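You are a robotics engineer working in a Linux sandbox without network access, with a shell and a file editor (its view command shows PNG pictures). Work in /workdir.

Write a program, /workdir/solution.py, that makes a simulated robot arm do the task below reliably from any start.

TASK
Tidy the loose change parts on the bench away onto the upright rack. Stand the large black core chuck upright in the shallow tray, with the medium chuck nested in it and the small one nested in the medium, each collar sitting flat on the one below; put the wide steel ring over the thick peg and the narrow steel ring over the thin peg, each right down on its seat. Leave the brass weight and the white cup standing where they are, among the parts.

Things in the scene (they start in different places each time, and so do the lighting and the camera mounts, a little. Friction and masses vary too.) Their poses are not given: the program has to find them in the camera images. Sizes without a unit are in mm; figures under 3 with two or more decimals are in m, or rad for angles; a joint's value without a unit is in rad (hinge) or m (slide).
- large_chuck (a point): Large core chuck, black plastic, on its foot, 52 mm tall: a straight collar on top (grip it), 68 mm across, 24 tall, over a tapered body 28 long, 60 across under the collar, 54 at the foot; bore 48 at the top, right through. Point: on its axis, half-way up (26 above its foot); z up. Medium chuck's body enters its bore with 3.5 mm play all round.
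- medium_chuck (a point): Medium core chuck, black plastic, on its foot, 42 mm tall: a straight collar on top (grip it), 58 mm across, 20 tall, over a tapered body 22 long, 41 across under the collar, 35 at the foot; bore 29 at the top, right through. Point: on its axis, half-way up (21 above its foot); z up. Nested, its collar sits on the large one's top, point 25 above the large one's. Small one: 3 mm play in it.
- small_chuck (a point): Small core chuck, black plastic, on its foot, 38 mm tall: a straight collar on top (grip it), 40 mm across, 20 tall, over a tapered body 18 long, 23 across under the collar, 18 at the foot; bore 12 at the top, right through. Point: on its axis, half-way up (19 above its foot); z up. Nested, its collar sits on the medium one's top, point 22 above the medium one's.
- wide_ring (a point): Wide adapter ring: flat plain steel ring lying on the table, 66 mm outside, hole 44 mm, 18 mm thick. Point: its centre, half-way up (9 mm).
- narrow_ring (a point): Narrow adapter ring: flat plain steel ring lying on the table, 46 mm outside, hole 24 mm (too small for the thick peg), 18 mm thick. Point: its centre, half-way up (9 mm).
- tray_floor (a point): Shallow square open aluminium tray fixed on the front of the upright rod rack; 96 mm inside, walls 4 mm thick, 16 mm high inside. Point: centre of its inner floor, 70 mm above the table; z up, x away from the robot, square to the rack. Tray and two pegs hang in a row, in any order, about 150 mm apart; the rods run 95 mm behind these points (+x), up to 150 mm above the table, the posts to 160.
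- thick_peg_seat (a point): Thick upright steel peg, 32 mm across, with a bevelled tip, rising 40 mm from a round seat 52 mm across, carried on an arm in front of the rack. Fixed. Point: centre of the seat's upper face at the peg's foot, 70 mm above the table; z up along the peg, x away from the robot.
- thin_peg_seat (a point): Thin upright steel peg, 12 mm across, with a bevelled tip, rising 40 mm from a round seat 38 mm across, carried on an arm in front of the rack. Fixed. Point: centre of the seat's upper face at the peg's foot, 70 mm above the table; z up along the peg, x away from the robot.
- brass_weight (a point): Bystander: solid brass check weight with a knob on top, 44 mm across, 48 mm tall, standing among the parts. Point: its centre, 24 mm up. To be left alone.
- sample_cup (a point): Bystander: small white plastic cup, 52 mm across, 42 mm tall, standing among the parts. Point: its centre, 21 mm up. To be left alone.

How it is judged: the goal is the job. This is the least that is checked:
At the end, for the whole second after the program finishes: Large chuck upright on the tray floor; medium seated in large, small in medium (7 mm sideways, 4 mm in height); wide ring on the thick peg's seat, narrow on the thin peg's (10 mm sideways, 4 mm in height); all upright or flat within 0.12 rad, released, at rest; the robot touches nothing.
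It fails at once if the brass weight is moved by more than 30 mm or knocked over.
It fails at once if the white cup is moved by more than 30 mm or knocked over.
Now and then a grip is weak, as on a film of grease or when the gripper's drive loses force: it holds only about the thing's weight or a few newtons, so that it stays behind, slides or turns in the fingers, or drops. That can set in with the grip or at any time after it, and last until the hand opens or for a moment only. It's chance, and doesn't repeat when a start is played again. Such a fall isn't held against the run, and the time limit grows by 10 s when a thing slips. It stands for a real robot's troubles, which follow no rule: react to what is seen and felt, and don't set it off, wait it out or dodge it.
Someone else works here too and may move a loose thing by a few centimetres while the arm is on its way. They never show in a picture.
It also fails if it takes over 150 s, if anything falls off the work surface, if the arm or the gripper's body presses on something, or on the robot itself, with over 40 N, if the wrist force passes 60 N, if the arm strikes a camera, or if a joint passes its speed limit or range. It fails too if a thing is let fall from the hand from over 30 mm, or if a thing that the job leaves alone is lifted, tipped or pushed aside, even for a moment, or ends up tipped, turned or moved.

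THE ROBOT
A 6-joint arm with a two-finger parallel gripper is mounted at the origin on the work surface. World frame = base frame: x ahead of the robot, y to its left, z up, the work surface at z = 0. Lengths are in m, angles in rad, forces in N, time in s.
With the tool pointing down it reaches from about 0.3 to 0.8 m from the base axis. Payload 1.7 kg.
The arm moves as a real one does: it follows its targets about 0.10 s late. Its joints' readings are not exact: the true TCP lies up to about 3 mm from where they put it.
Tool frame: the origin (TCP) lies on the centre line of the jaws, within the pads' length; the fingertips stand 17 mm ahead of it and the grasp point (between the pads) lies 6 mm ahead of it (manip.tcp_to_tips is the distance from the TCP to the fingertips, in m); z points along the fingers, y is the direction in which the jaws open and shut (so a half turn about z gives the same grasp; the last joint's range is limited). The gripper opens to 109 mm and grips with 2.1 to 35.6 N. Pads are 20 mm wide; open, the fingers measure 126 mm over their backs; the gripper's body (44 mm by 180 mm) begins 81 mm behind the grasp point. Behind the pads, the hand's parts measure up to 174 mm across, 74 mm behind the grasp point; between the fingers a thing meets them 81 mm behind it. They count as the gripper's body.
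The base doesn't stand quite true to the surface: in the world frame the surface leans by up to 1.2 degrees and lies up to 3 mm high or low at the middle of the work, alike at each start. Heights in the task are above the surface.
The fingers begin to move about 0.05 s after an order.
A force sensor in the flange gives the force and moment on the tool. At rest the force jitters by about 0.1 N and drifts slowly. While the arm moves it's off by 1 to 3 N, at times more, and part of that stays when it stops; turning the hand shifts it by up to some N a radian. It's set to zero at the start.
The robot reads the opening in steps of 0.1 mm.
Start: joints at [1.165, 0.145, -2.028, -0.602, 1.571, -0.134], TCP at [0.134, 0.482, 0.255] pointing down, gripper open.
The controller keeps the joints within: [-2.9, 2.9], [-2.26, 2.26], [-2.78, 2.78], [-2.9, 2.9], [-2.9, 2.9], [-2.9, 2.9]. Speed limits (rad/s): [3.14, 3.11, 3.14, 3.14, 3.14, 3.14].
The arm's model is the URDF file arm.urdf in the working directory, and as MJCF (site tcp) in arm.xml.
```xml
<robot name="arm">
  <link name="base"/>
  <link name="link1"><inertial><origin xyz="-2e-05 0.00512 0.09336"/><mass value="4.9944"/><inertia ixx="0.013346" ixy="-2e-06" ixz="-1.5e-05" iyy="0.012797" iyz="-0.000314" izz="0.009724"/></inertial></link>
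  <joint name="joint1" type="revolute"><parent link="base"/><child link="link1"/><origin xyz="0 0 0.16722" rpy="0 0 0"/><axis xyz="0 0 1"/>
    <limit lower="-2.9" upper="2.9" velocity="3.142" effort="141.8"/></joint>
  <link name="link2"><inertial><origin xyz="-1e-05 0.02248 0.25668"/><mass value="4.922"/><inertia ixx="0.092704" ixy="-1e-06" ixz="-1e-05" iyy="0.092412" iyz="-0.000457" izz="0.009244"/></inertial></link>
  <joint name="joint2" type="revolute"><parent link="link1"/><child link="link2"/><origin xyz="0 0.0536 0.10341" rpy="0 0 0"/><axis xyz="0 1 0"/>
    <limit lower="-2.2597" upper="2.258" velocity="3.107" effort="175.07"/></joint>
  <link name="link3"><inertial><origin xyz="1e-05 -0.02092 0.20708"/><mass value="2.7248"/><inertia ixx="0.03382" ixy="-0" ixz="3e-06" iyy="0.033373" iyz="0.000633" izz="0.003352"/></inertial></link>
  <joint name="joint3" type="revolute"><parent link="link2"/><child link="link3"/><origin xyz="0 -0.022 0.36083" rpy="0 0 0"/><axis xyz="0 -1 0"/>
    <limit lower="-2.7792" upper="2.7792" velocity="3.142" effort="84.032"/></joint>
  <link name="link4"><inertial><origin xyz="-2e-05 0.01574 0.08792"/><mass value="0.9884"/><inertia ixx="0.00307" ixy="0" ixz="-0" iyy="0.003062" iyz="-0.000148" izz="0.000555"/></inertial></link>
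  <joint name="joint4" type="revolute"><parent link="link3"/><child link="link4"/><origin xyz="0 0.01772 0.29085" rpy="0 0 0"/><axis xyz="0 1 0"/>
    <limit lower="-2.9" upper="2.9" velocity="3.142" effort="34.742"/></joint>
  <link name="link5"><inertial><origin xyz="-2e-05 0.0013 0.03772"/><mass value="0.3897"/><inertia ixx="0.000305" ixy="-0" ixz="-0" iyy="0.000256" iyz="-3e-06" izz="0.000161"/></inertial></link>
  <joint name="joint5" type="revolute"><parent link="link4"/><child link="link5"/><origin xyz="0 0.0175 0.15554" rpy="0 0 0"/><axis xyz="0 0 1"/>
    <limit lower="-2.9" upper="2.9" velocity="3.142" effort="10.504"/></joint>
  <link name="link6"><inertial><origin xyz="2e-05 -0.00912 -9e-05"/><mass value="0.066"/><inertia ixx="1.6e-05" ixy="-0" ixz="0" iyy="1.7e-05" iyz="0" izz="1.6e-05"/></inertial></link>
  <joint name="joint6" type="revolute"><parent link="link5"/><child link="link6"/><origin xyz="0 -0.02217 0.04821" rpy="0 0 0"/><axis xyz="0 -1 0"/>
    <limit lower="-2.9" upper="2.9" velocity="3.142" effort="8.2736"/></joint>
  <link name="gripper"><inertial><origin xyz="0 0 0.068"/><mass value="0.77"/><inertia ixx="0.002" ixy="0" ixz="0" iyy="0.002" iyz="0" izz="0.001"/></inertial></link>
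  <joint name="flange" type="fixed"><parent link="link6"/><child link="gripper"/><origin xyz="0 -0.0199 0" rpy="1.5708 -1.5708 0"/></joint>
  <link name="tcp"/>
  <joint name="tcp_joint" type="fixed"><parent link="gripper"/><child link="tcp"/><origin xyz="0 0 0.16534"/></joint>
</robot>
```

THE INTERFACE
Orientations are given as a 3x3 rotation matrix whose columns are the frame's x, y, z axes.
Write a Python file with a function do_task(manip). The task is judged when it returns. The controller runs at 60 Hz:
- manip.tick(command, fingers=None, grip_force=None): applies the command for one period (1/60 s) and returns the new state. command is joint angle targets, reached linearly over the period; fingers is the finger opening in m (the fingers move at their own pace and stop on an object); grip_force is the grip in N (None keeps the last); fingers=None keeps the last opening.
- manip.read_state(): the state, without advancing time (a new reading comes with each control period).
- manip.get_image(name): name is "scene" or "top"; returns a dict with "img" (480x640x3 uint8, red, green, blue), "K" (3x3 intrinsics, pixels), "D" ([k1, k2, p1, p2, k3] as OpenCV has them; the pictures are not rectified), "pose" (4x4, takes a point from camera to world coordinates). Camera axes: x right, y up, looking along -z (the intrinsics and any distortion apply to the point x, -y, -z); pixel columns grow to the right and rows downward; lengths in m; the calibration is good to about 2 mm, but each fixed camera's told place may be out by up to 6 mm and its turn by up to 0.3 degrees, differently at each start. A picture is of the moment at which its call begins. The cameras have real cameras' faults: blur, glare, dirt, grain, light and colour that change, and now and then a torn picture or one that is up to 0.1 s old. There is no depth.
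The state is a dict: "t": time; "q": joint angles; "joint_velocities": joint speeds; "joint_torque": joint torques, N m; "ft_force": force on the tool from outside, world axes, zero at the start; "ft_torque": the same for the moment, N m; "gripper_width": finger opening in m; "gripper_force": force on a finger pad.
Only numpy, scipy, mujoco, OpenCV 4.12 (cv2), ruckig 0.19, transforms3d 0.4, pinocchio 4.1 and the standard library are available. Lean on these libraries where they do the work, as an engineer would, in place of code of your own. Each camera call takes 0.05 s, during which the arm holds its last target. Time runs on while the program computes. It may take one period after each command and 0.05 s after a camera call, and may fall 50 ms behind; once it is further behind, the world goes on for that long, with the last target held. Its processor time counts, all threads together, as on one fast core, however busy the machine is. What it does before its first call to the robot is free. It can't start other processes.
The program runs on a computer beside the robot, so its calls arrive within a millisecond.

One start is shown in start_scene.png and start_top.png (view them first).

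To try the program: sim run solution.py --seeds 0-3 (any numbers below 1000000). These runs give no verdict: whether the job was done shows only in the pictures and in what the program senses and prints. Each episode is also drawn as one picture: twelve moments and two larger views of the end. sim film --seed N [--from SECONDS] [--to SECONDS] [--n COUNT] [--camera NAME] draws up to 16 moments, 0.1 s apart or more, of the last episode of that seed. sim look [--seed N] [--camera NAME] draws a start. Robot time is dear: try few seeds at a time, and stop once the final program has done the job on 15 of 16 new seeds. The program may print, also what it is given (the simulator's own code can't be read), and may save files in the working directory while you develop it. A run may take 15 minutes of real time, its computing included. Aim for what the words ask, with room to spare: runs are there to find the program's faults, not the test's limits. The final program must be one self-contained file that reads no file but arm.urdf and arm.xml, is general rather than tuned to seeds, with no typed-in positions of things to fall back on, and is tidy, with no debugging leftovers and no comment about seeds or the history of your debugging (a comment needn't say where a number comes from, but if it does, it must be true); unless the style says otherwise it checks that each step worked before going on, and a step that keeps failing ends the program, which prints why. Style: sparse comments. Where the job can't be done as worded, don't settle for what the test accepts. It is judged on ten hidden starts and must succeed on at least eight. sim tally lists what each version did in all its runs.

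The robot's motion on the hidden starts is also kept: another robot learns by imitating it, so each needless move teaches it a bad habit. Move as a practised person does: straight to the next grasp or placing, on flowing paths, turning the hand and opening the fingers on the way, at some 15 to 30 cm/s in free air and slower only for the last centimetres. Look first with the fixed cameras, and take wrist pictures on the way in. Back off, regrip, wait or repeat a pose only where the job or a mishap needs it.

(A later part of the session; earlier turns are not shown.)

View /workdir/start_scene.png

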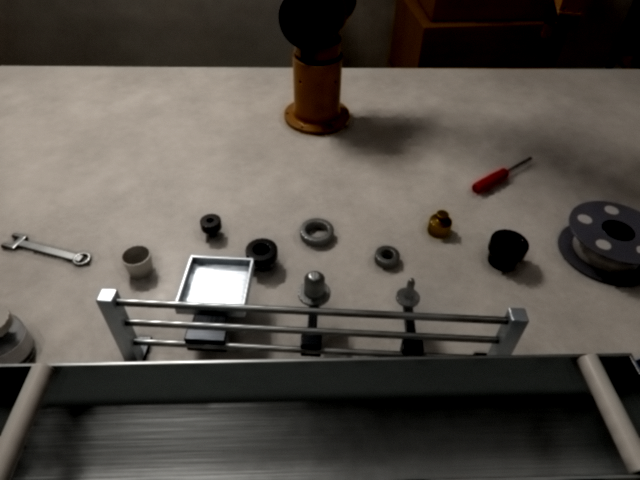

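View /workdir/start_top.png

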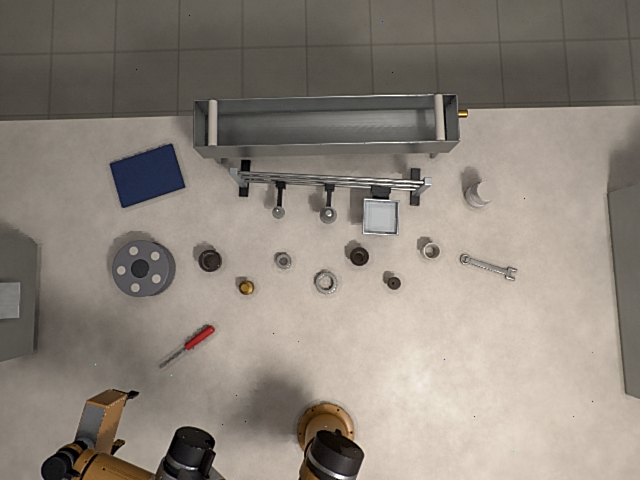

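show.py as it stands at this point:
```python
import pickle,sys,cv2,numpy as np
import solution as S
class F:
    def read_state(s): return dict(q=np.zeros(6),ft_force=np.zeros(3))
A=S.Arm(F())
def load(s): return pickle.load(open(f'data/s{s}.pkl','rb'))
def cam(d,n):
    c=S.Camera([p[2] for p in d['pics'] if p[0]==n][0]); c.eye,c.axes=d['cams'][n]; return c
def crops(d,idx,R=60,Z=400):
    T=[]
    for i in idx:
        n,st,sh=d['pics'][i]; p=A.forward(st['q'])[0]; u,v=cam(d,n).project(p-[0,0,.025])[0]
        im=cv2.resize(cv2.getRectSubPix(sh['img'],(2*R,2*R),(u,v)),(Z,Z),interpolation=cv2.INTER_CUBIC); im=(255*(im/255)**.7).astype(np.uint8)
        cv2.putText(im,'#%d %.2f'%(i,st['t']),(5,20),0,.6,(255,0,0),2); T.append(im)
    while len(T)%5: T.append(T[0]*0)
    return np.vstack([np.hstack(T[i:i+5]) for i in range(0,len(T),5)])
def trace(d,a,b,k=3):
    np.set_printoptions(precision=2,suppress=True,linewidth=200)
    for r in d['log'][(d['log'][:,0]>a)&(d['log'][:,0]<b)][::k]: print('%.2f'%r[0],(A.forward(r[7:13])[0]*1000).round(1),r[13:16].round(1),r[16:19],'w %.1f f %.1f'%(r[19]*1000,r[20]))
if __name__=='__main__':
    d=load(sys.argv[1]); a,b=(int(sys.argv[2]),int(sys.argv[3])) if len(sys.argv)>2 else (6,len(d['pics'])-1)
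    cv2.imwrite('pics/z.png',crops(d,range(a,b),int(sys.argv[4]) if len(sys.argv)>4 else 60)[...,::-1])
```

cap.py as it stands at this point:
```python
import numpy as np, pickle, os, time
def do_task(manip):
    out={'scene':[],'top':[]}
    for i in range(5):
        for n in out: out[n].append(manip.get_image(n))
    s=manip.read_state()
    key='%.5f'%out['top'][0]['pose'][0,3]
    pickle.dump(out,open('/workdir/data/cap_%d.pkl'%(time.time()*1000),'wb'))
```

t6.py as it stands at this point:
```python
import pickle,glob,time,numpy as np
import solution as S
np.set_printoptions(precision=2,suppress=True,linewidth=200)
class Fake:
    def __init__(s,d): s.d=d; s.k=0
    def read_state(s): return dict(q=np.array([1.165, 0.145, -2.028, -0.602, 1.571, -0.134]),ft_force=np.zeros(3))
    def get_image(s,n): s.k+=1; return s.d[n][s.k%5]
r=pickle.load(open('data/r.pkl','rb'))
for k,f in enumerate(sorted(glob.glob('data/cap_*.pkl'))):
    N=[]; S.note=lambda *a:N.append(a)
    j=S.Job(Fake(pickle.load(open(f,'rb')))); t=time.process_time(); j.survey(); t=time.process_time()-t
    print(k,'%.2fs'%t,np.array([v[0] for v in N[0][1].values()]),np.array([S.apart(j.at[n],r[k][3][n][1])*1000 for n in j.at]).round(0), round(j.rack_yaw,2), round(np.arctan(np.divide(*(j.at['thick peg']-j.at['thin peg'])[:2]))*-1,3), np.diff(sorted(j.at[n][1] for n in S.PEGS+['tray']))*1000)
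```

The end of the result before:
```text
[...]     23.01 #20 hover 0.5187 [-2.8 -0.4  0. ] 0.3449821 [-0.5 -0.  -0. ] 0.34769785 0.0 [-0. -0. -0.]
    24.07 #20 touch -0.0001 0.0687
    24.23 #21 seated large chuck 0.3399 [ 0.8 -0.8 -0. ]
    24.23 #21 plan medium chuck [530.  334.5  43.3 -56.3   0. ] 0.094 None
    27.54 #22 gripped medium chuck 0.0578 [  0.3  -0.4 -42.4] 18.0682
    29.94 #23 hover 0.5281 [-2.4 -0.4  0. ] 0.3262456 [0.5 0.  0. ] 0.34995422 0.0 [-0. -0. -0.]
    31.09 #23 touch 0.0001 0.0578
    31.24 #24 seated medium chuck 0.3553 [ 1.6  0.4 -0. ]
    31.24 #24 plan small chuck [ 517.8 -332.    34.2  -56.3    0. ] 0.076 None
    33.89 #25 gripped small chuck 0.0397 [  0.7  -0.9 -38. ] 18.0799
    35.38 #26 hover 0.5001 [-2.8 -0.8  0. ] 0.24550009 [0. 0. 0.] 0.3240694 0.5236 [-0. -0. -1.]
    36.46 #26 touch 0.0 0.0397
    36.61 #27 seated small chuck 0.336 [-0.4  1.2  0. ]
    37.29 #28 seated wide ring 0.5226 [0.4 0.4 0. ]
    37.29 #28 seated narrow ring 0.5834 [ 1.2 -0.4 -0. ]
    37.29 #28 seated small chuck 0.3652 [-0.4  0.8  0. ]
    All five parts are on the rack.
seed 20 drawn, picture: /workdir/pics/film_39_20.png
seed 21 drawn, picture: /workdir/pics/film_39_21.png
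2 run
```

```bash
cd /workdir; python show.py 20 16 26; python -c "
from show import *
trace(load(20),9.7,11.2,4)"
```

View /workdir/pics/z.png

```text
9.72 [ 538.6 -120.6   16.5] [ 3.  -0.5  1.4] [0.43 0.14 0.07] w 67.0 f 8.7
9.78 [ 538.6 -120.7   16.5] [ 3.6 -1.1  0.4] [ 0.   -0.02  0.09] w 66.6 f 18.0
9.85 [ 538.6 -120.7   16.6] [ 4.4 -1.4 -0.5] [-0.06 -0.1   0.09] w 66.6 f 18.0
9.92 [ 539.2 -120.8   17.9] [ 4.  -1.6 -3. ] [-0.01 -0.04  0.09] w 67.2 f 2.7
9.98 [ 540.2 -121.2   22.7] [ 3.4 -1.3 -1. ] [-0.01 -0.03  0.08] w 68.6 f 0.0
10.05 [ 541.3 -120.9   31.5] [ 4.1 -1.1 -0.8] [-0.04 -0.03  0.09] w 68.9 f 0.0
10.12 [ 543.3 -118.2   44.2] [ 3.4 -3.2 -1.3] [-0.07 -0.04  0.08] w 68.9 f 0.0
10.18 [ 545.2 -111.4   58.3] [ 3.5 -2.3 -0.4] [-0.07 -0.01  0.08] w 67.2 f 0.0
10.25 [ 548.5 -100.5   72.8] [ 3.1 -2.3 -0.4] [-0.07 -0.    0.09] w 59.3 f 0.0
10.32 [554.4 -86.2  87.8] [ 3.9 -3.   0.2] [-0.05 -0.01  0.09] w 49.5 f 0.0
10.38 [561.3 -69.7 102.8] [ 3.9 -3.   1.2] [-0.03 -0.03  0.09] w 39.2 f 0.0
10.45 [568.3 -52.5 117.4] [ 3.4 -1.4  1.1] [ 0.01 -0.04  0.08] w 28.8 f 0.0
10.52 [574.9 -37.2 130.7] [ 4.1 -1.7  0.9] [ 0.05 -0.05  0.08] w 18.2 f 0.0
10.58 [579.6 -26.3 140. ] [ 4.5 -1.2  1.8] [ 0.05 -0.06  0.1 ] w 7.8 f 0.0
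10.65 [581.6 -20.6 143.8] [ 4.  -0.5  1. ] [ 0.06 -0.07  0.09] w 1.9 f 0.0
10.72 [581.  -19.2 143.2] [ 3.9 -1.5  0.3] [ 0.01 -0.03  0.09] w 7.2 f 0.0
10.78 [580.4 -19.1 142.6] [ 3.6 -1.5  0.3] [-0.02 -0.04  0.09] w 16.5 f 0.0
10.85 [580.1 -19.1 142.3] [ 3.5 -1.6  0.3] [-0.03 -0.03  0.09] w 26.5 f 0.0
10.92 [580.  -19.  142.2] [ 3.4 -1.5  0.3] [-0.03 -0.04  0.09] w 36.0 f 0.0
10.98 [579.8 -19.  142. ] [ 3.4 -1.4  0.1] [-0.02 -0.03  0.08] w 38.9 f 0.0
11.05 [579.3 -19.  141.6] [ 3.5 -1.8 -0.2] [-0.03 -0.04  0.07] w 39.8 f 0.0
11.12 [577.5 -18.7 143. ] [ 4.1 -1.7 -1.4] [-0.03 -0.05  0.1 ] w 39.9 f 0.0
11.18 [575.6 -18.4 151.5] [ 4.8 -1.2 -0.7] [-0.01 -0.11  0.09] w 39.9 f 0.0
```

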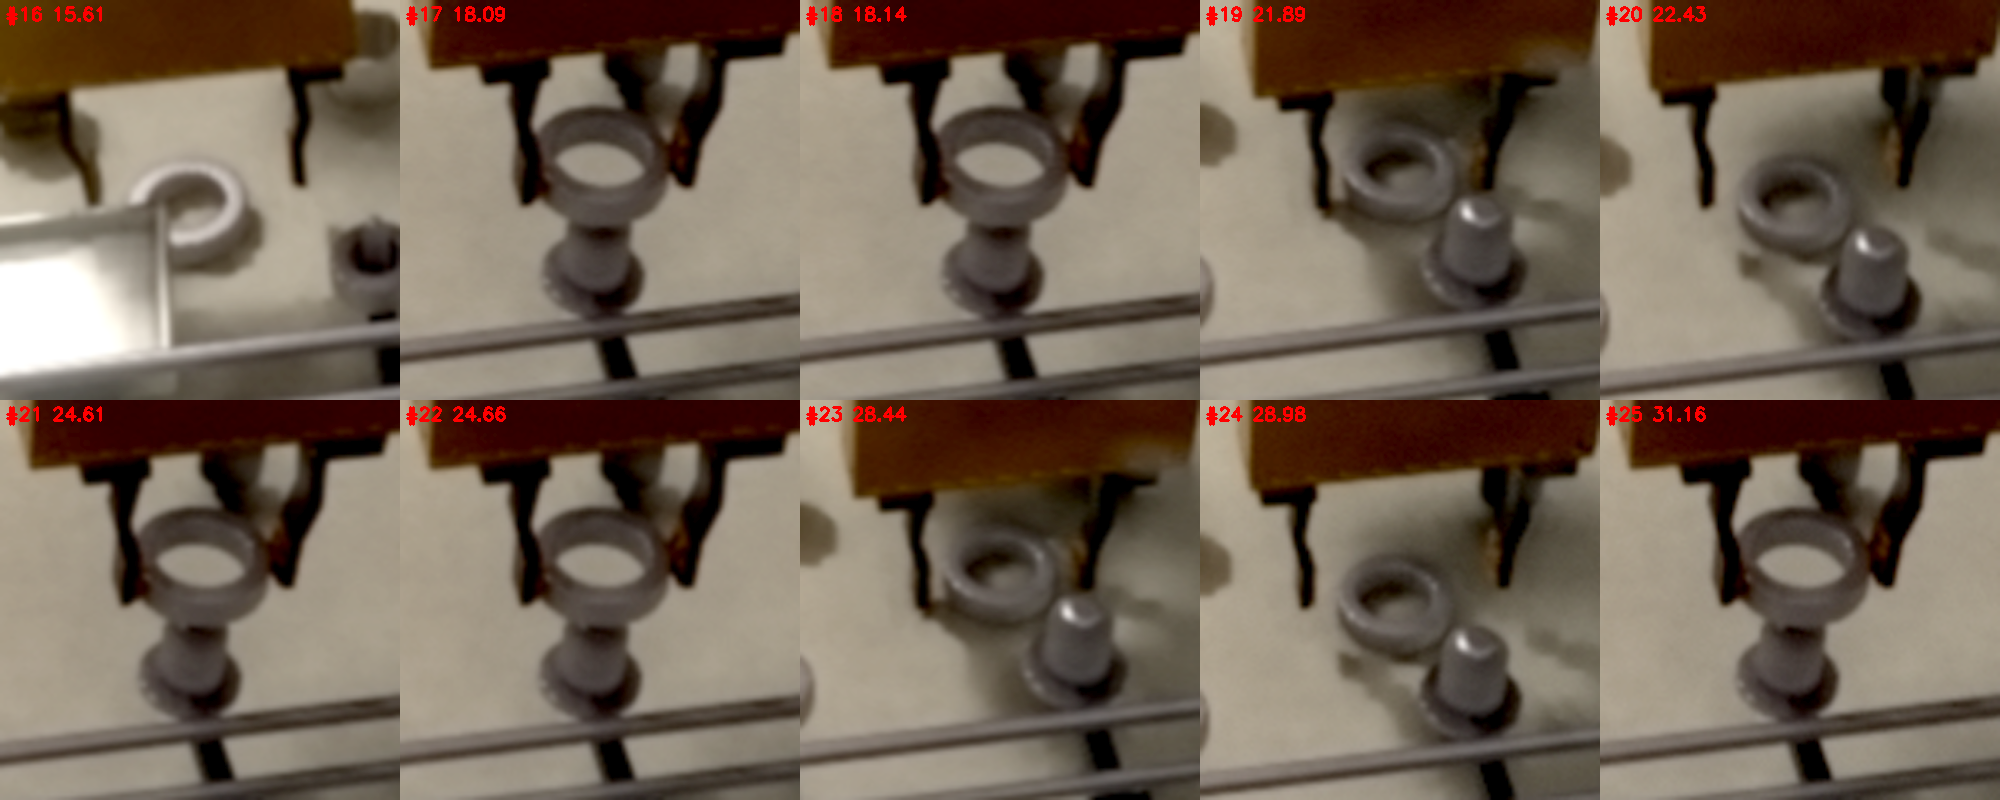

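```bash
cd /workdir; python - <<'E'
from show import *
d=load(20); c=cam(d,'scene'); n,st,sh=d['pics'][17]; tcp=A.forward(st['q'])[0]; print(tcp,d['at'])
v=S.View(c,sh['img']); at=tcp+[.0006,.001,-.0204]
print(S.locate([v],S.SHAPES['wide ring'],at,.002),S.locate([v],S.SHAPES['wide ring'],at,.015),at)
j=S.Job(F()); j.at=d['at']; j.axes={n:S.LEVEL for n in j.at}; j.arm.state=st; j.arm.pose=np.r_[tcp,0,0]; j.screen([v],'wide ring',at)
big=cv2.resize((sh['img']*(.5+.5*v.open[...,None])).astype(np.uint8),None,fx=4,fy=4)
for p in c.project(at+S.SHAPES['wide ring'].outline(c.eye-at)[0]): cv2.circle(big,tuple(int(x) for x in p*4+2),1,(0,255,0),-1)
cv2.imwrite('pics/z.png',big[400:1500,800:2200,::-1])
E
```

View /workdir/pics/z.png

```text
[0.63903242 0.12849385 0.14400835] {'tray': array([ 0.64982445, -0.17657872,  0.06497391]), 'thick peg': array([0.64000527, 0.13004401, 0.06743431]), 'thin peg': array([ 0.64437824, -0.02365303,  0.06620486]), 'wide ring': array([ 0.52127992,  0.12043133, -0.0018096 ]), 'narrow ring': array([ 0.64517824, -0.02445303,  0.06619302]), 'large chuck': array([ 0.50610259, -0.31314518, -0.00508525]), 'medium chuck': array([ 0.43704273, -0.21852581, -0.0038638 ]), 'small chuck': array([ 0.4369876 ,  0.20598774, -0.00055221]), 'brass weight': array([ 5.18535580e-01,  3.28147959e-01, -1.70194979e-04]), 'white cup': array([ 0.43317172, -0.01397686, -0.00224122])}
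(array([0.64083242, 0.13269385, 0.12362491]), 0.08903059363365173) (array([0.62923242, 0.12829385, 0.12367179]), 0.38228172063827515) [0.63963242 0.12949385 0.12360835]
```

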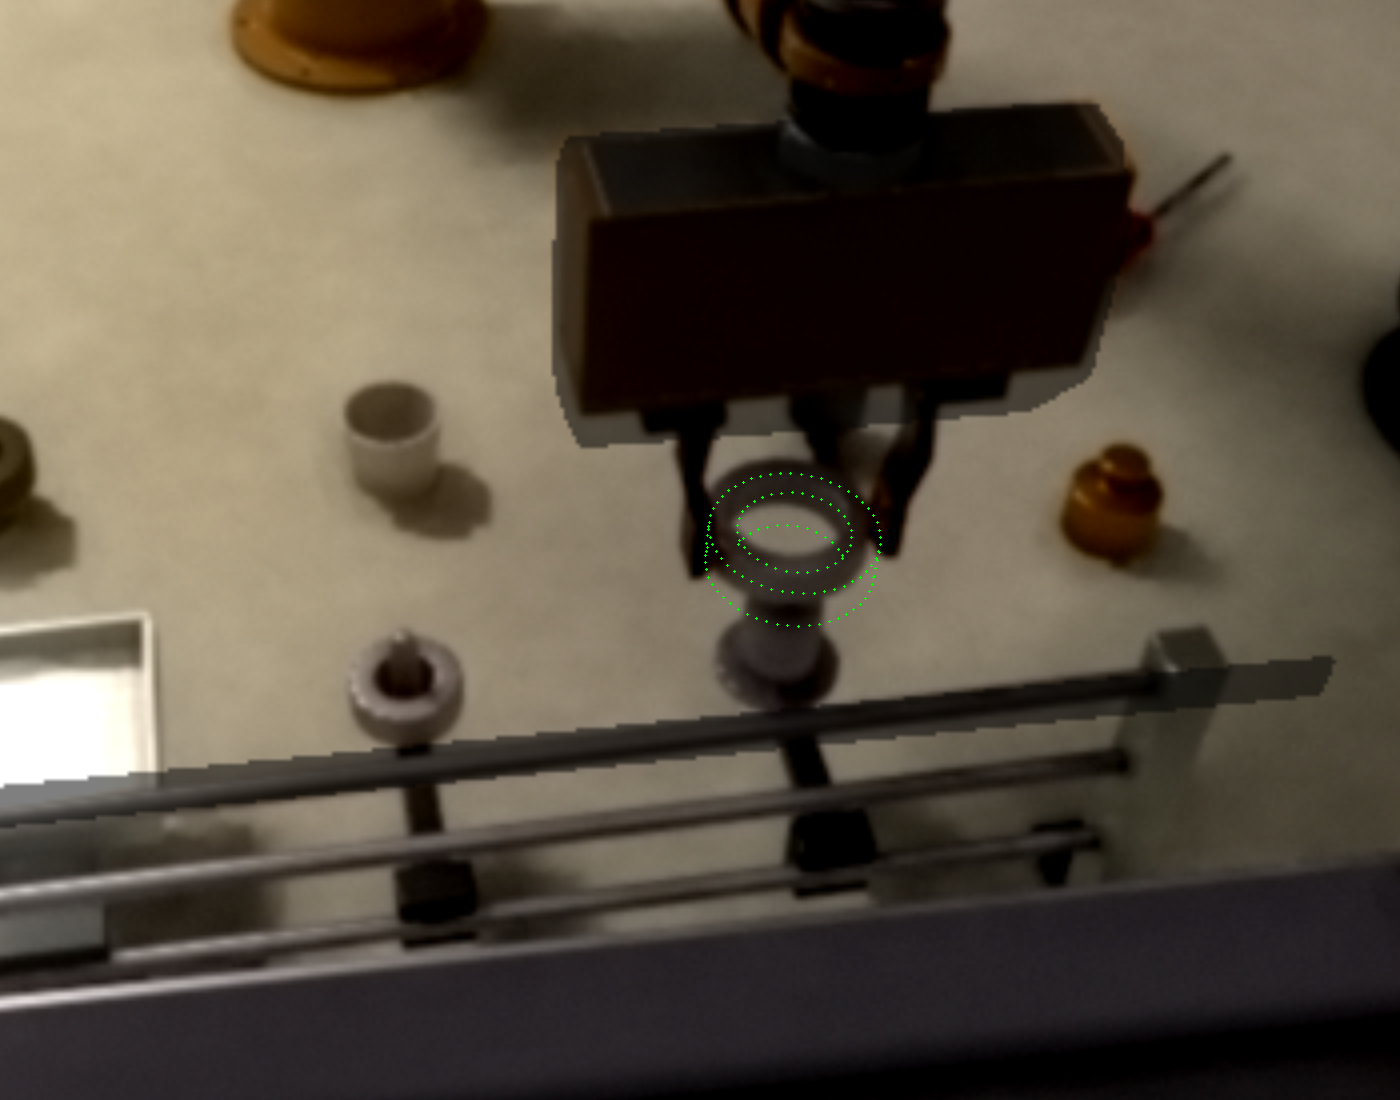

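```bash
cd /workdir; grep -A45 "seed 20: ran" last.txt | grep track | head -20; cat > ringdata.py <<'E'
from show import *
import glob,re
def cases():
  out=[]
  for f in sorted(glob.glob('data/s*.pkl')):
    s=int(re.findall(r'\d+',f)[0]); d=load(s); C={n:cam(d,n) for n in('top','scene')}; done=set(); off=None; ri=None
    sv=[S.View(C[n],np.median([p[2]['img'] for p in d['pics'][:6] if p[0]==n],0)) for n in C]
    for t,i,a in d['notes']:
        if a[0] in('recheck','track'): ri=i
        if a[0]=='gripped':
            name=a[1]; off=a[3]; tcp=A.forward(d['log'][np.argmin(abs(d['log'][:,0]-t))][7:13])[0]; gi=ri
        if a[0]=='hover' and 'ring' in name and off is not None:
            v=S.View(C['scene'],d['pics'][i][2]['img']); p,R=A.forward(d['pics'][i][1]['q'])
            sh=S.Shape(S.Finish(.3,1,0),*S.SHAPES[name].solids)
            fd,sc=S.locate([v],sh,p+off,.014); dx=(fd-p-off)[0]+.0015
            truth=tcp+off+[dx,0,0]
            if abs(dx)>.003: print(s,name,round(dx*1e3,1),round(sc,2))
            vs=[S.View(C['scene'],d['pics'][gi][2]['img'])]
            out.append(dict(s=s,name=name,truth=truth,survey=sv if name not in done else None,pre=vs,hover=[v],htruth=fd,at=d['at'],dx=dx)); done.add(name); off=None
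  return out
if __name__=='__main__':
  T=[]
  for c in cases():
    if c['s']==20 or abs(c['dx'])>.0035:
      for v in (c['survey'] or [])+c['pre']:
        big=cv2.resize((255*(v.image/255)**.7).astype(np.uint8),None,fx=7,fy=7,interpolation=cv2.INTER_CUBIC); at=c['truth']; cm=v.camera
        for p in cm.project(at+S.SHAPES[c['name']].outline(cm.eye-at)[0]): cv2.circle(big,tuple(int(x) for x in p*7+3),1,(0,255,0),-1)
        u,w=(cm.project(at+[0,0,.01])[0]*7).astype(int); T.append(big[w-165:w+165,u-165:u+165])
  while len(T)%6: T.append(T[0]*0)
  cv2.imwrite('pics/z.png',np.vstack([np.hstack(T[i:i+6]) for i in range(0,len(T),6)])[...,::-1])
E
python ringdata.py
```

View /workdir/pics/z.png

```text
    3.60 #6 track narrow ring 0.5017
    7.35 #8 track wide wide ring 0.4326 0.4326 [ 0.8  0.4 -0. ]
    7.35 #8 track wide ring 0.4326
    8.88 #9 track wide wide ring 0.473 0.473 [ 0.8  0.  -0. ]
    8.88 #9 track wide ring 0.473
    12.08 #15 track medium chuck 0.6639
    12.08 #15 track small chuck 0.6875
    12.08 #15 track wide large chuck 0.0698 0.564 [-21.2  16.    0.3]
    15.61 #16 track wide wide ring 0.4831 0.4831 [ 1.2 -0.4 -0. ]
    15.61 #16 track wide ring 0.4831
    21.89 #19 track wide wide ring 0.3421 0.3583 [-6.8 -2.4  0. ]
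    21.89 #19 track wide ring 0.3421
    22.43 #20 track wide wide ring 0.3827 0.4078 [-7.2 -2.   0. ]
    22.43 #20 track wide ring 0.3827
    28.44 #23 track wide wide ring 0.3321 0.3321 [-3.6  0.   0. ]
    28.44 #23 track wide ring 0.3321
    28.98 #24 track wide wide ring 0.3888 0.3946 [-7.2 -1.2  0. ]
    28.98 #24 track wide ring 0.3888
13 narrow ring -3.7 0.39
14 narrow ring -4.5 0.4
16 wide ring 4.3 0.42
20 wide ring -9.3 0.47
20 wide ring -8.9 0.46
20 wide ring -8.5 0.47
9 narrow ring -3.3 0.4
```

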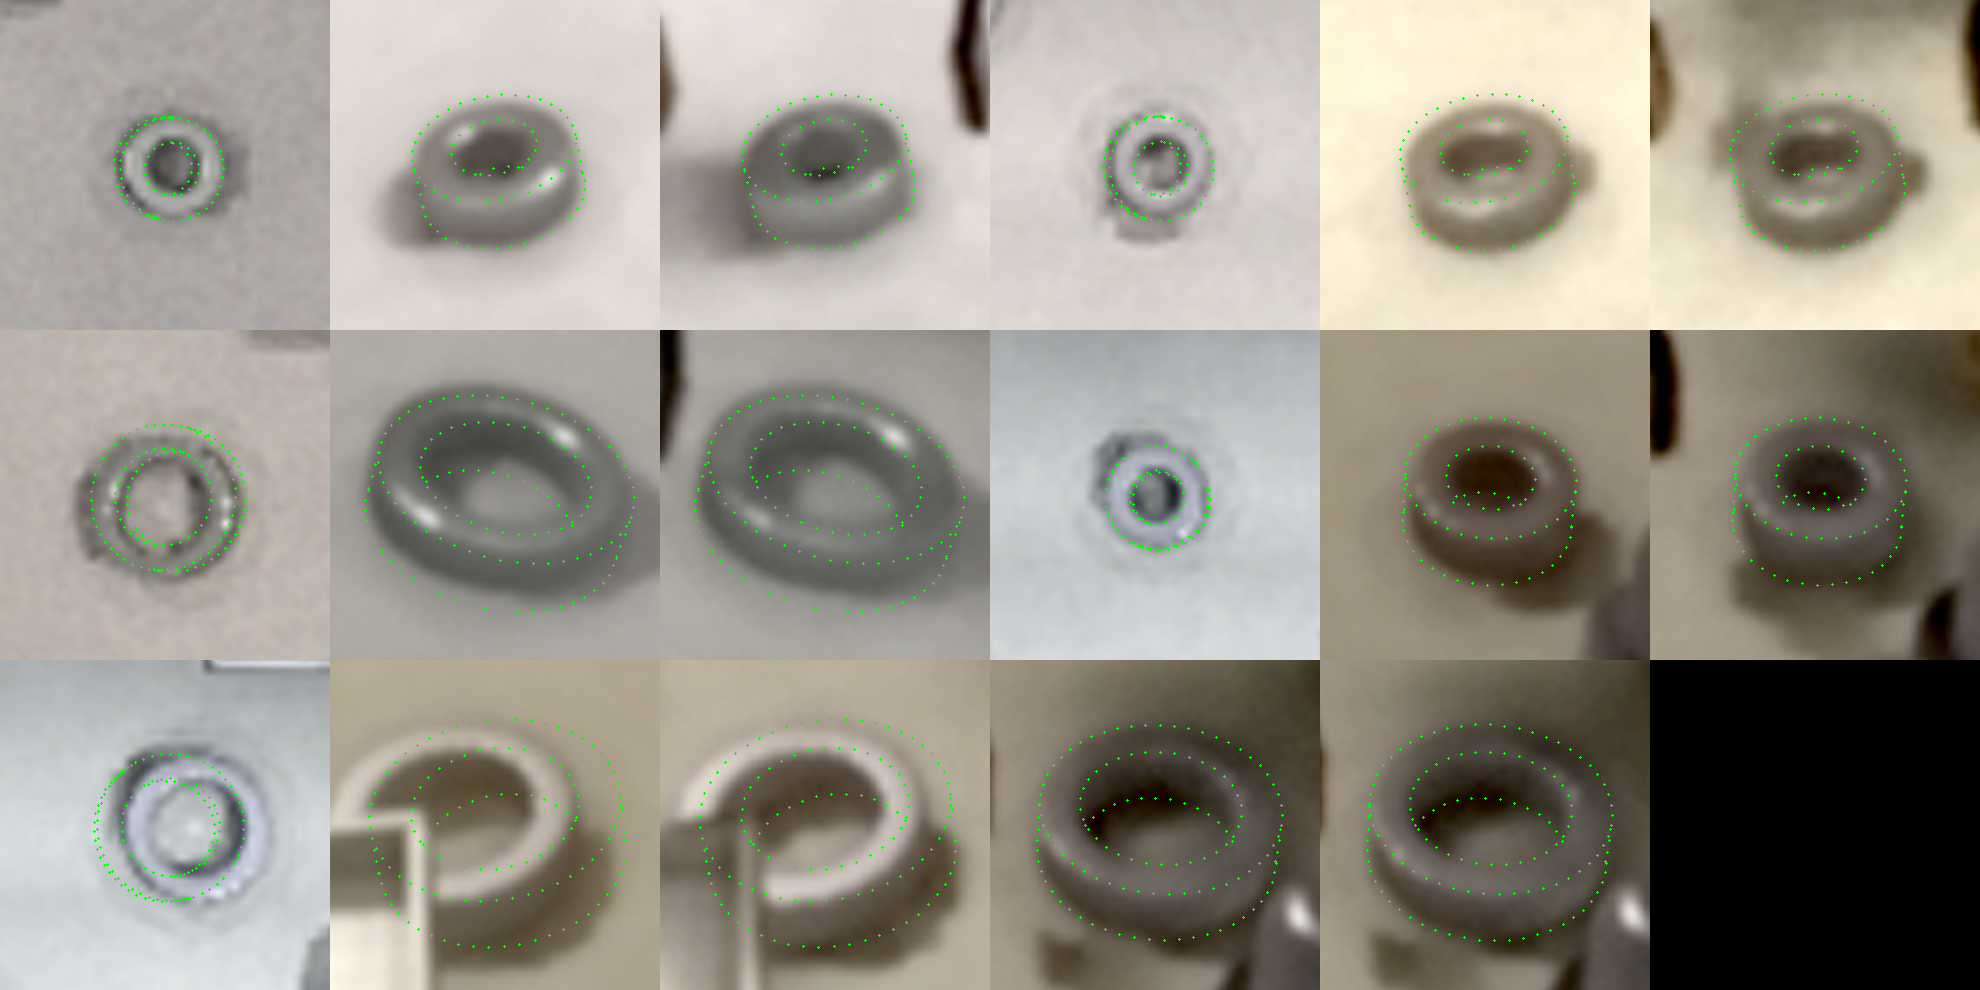

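```bash
cd /workdir; sim run cap.py --seeds 100-139 | tail -1; cat > lab.py <<'E'
from show import *
import glob
from multiprocessing import Pool
from t6f import Fake
def one(f):
    d=pickle.load(open(f,'rb'))
    if 'pics' in d: d={n:[p[2] for p in d['pics'][:6] if p[0]==n]*2 for n in('top','scene')}
    N=[]; S.note=lambda *a:N.append(a); j=S.Job(Fake(d)); j.survey()
    ims={n:np.median([x['img'] for x in d[n][:3]],0).astype(np.uint8) for n in d}
    V=[S.View(j.cameras[n],ims[n]) for n in('top','scene')]; alt={}
    for n in S.RINGS:
        j.screen(V,n,j.at[n]); alt[n]=[S.locate(V,S.Shape(S.Finish(*fi),*S.SHAPES[n].solids),j.at[n],.016)[0] for fi in[(1,.5,.6),(1,1,.3),(1,.3,.8)]]
    return dict(f=f,at=j.at,axes=j.axes,yaw=j.rack_yaw,cams=j.cameras,ims=ims,fits=N[0][1],alt=alt)
if __name__=='__main__':
    with Pool(4) as p: R=p.map(one,sorted(glob.glob('data/cap_*.pkl'))+['data/s%d.pkl'%s for s in(16,17,20,21)])
    pickle.dump(R,open('data/lab.pkl','wb'))
    print(np.min([r['fits'] for r in R],0))
    for k,r in enumerate(R):
        P=np.array(sorted([r['at'][n][:2].tolist() for n in S.LOOSE],key=lambda p:p[1])); e=np.abs(P-np.c_[[.525,.44]*3+[.525],np.linspace(-.33,.33,7)]).max()
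        if e>.035: print(k,'layout?',P)
        for n,a in r['alt'].items():
            e=S.apart(np.array(a),r['at'][n])*1e3
            if e.max()>2.5: print(k,n,e.round(1))
E
sed -n '/^class Fake/,/^r=/p' t6.py | head -n -1 | sed '1i import numpy as np' > t6f.py; OMP_NUM_THREADS=1 python lab.py
```

```text
40 run
[0.42 0.39 0.42 0.39 0.33 0.47 0.54 0.58 0.44 0.39]
26 wide ring [10.2 10.2 10.2]
39 narrow ring [11.1 11.  11.3]
40 wide ring [ 0.4 10.8  2. ]
49 wide ring [1.1 0.  2.6]
58 wide ring [ 2.6 12.1  2.6]
```

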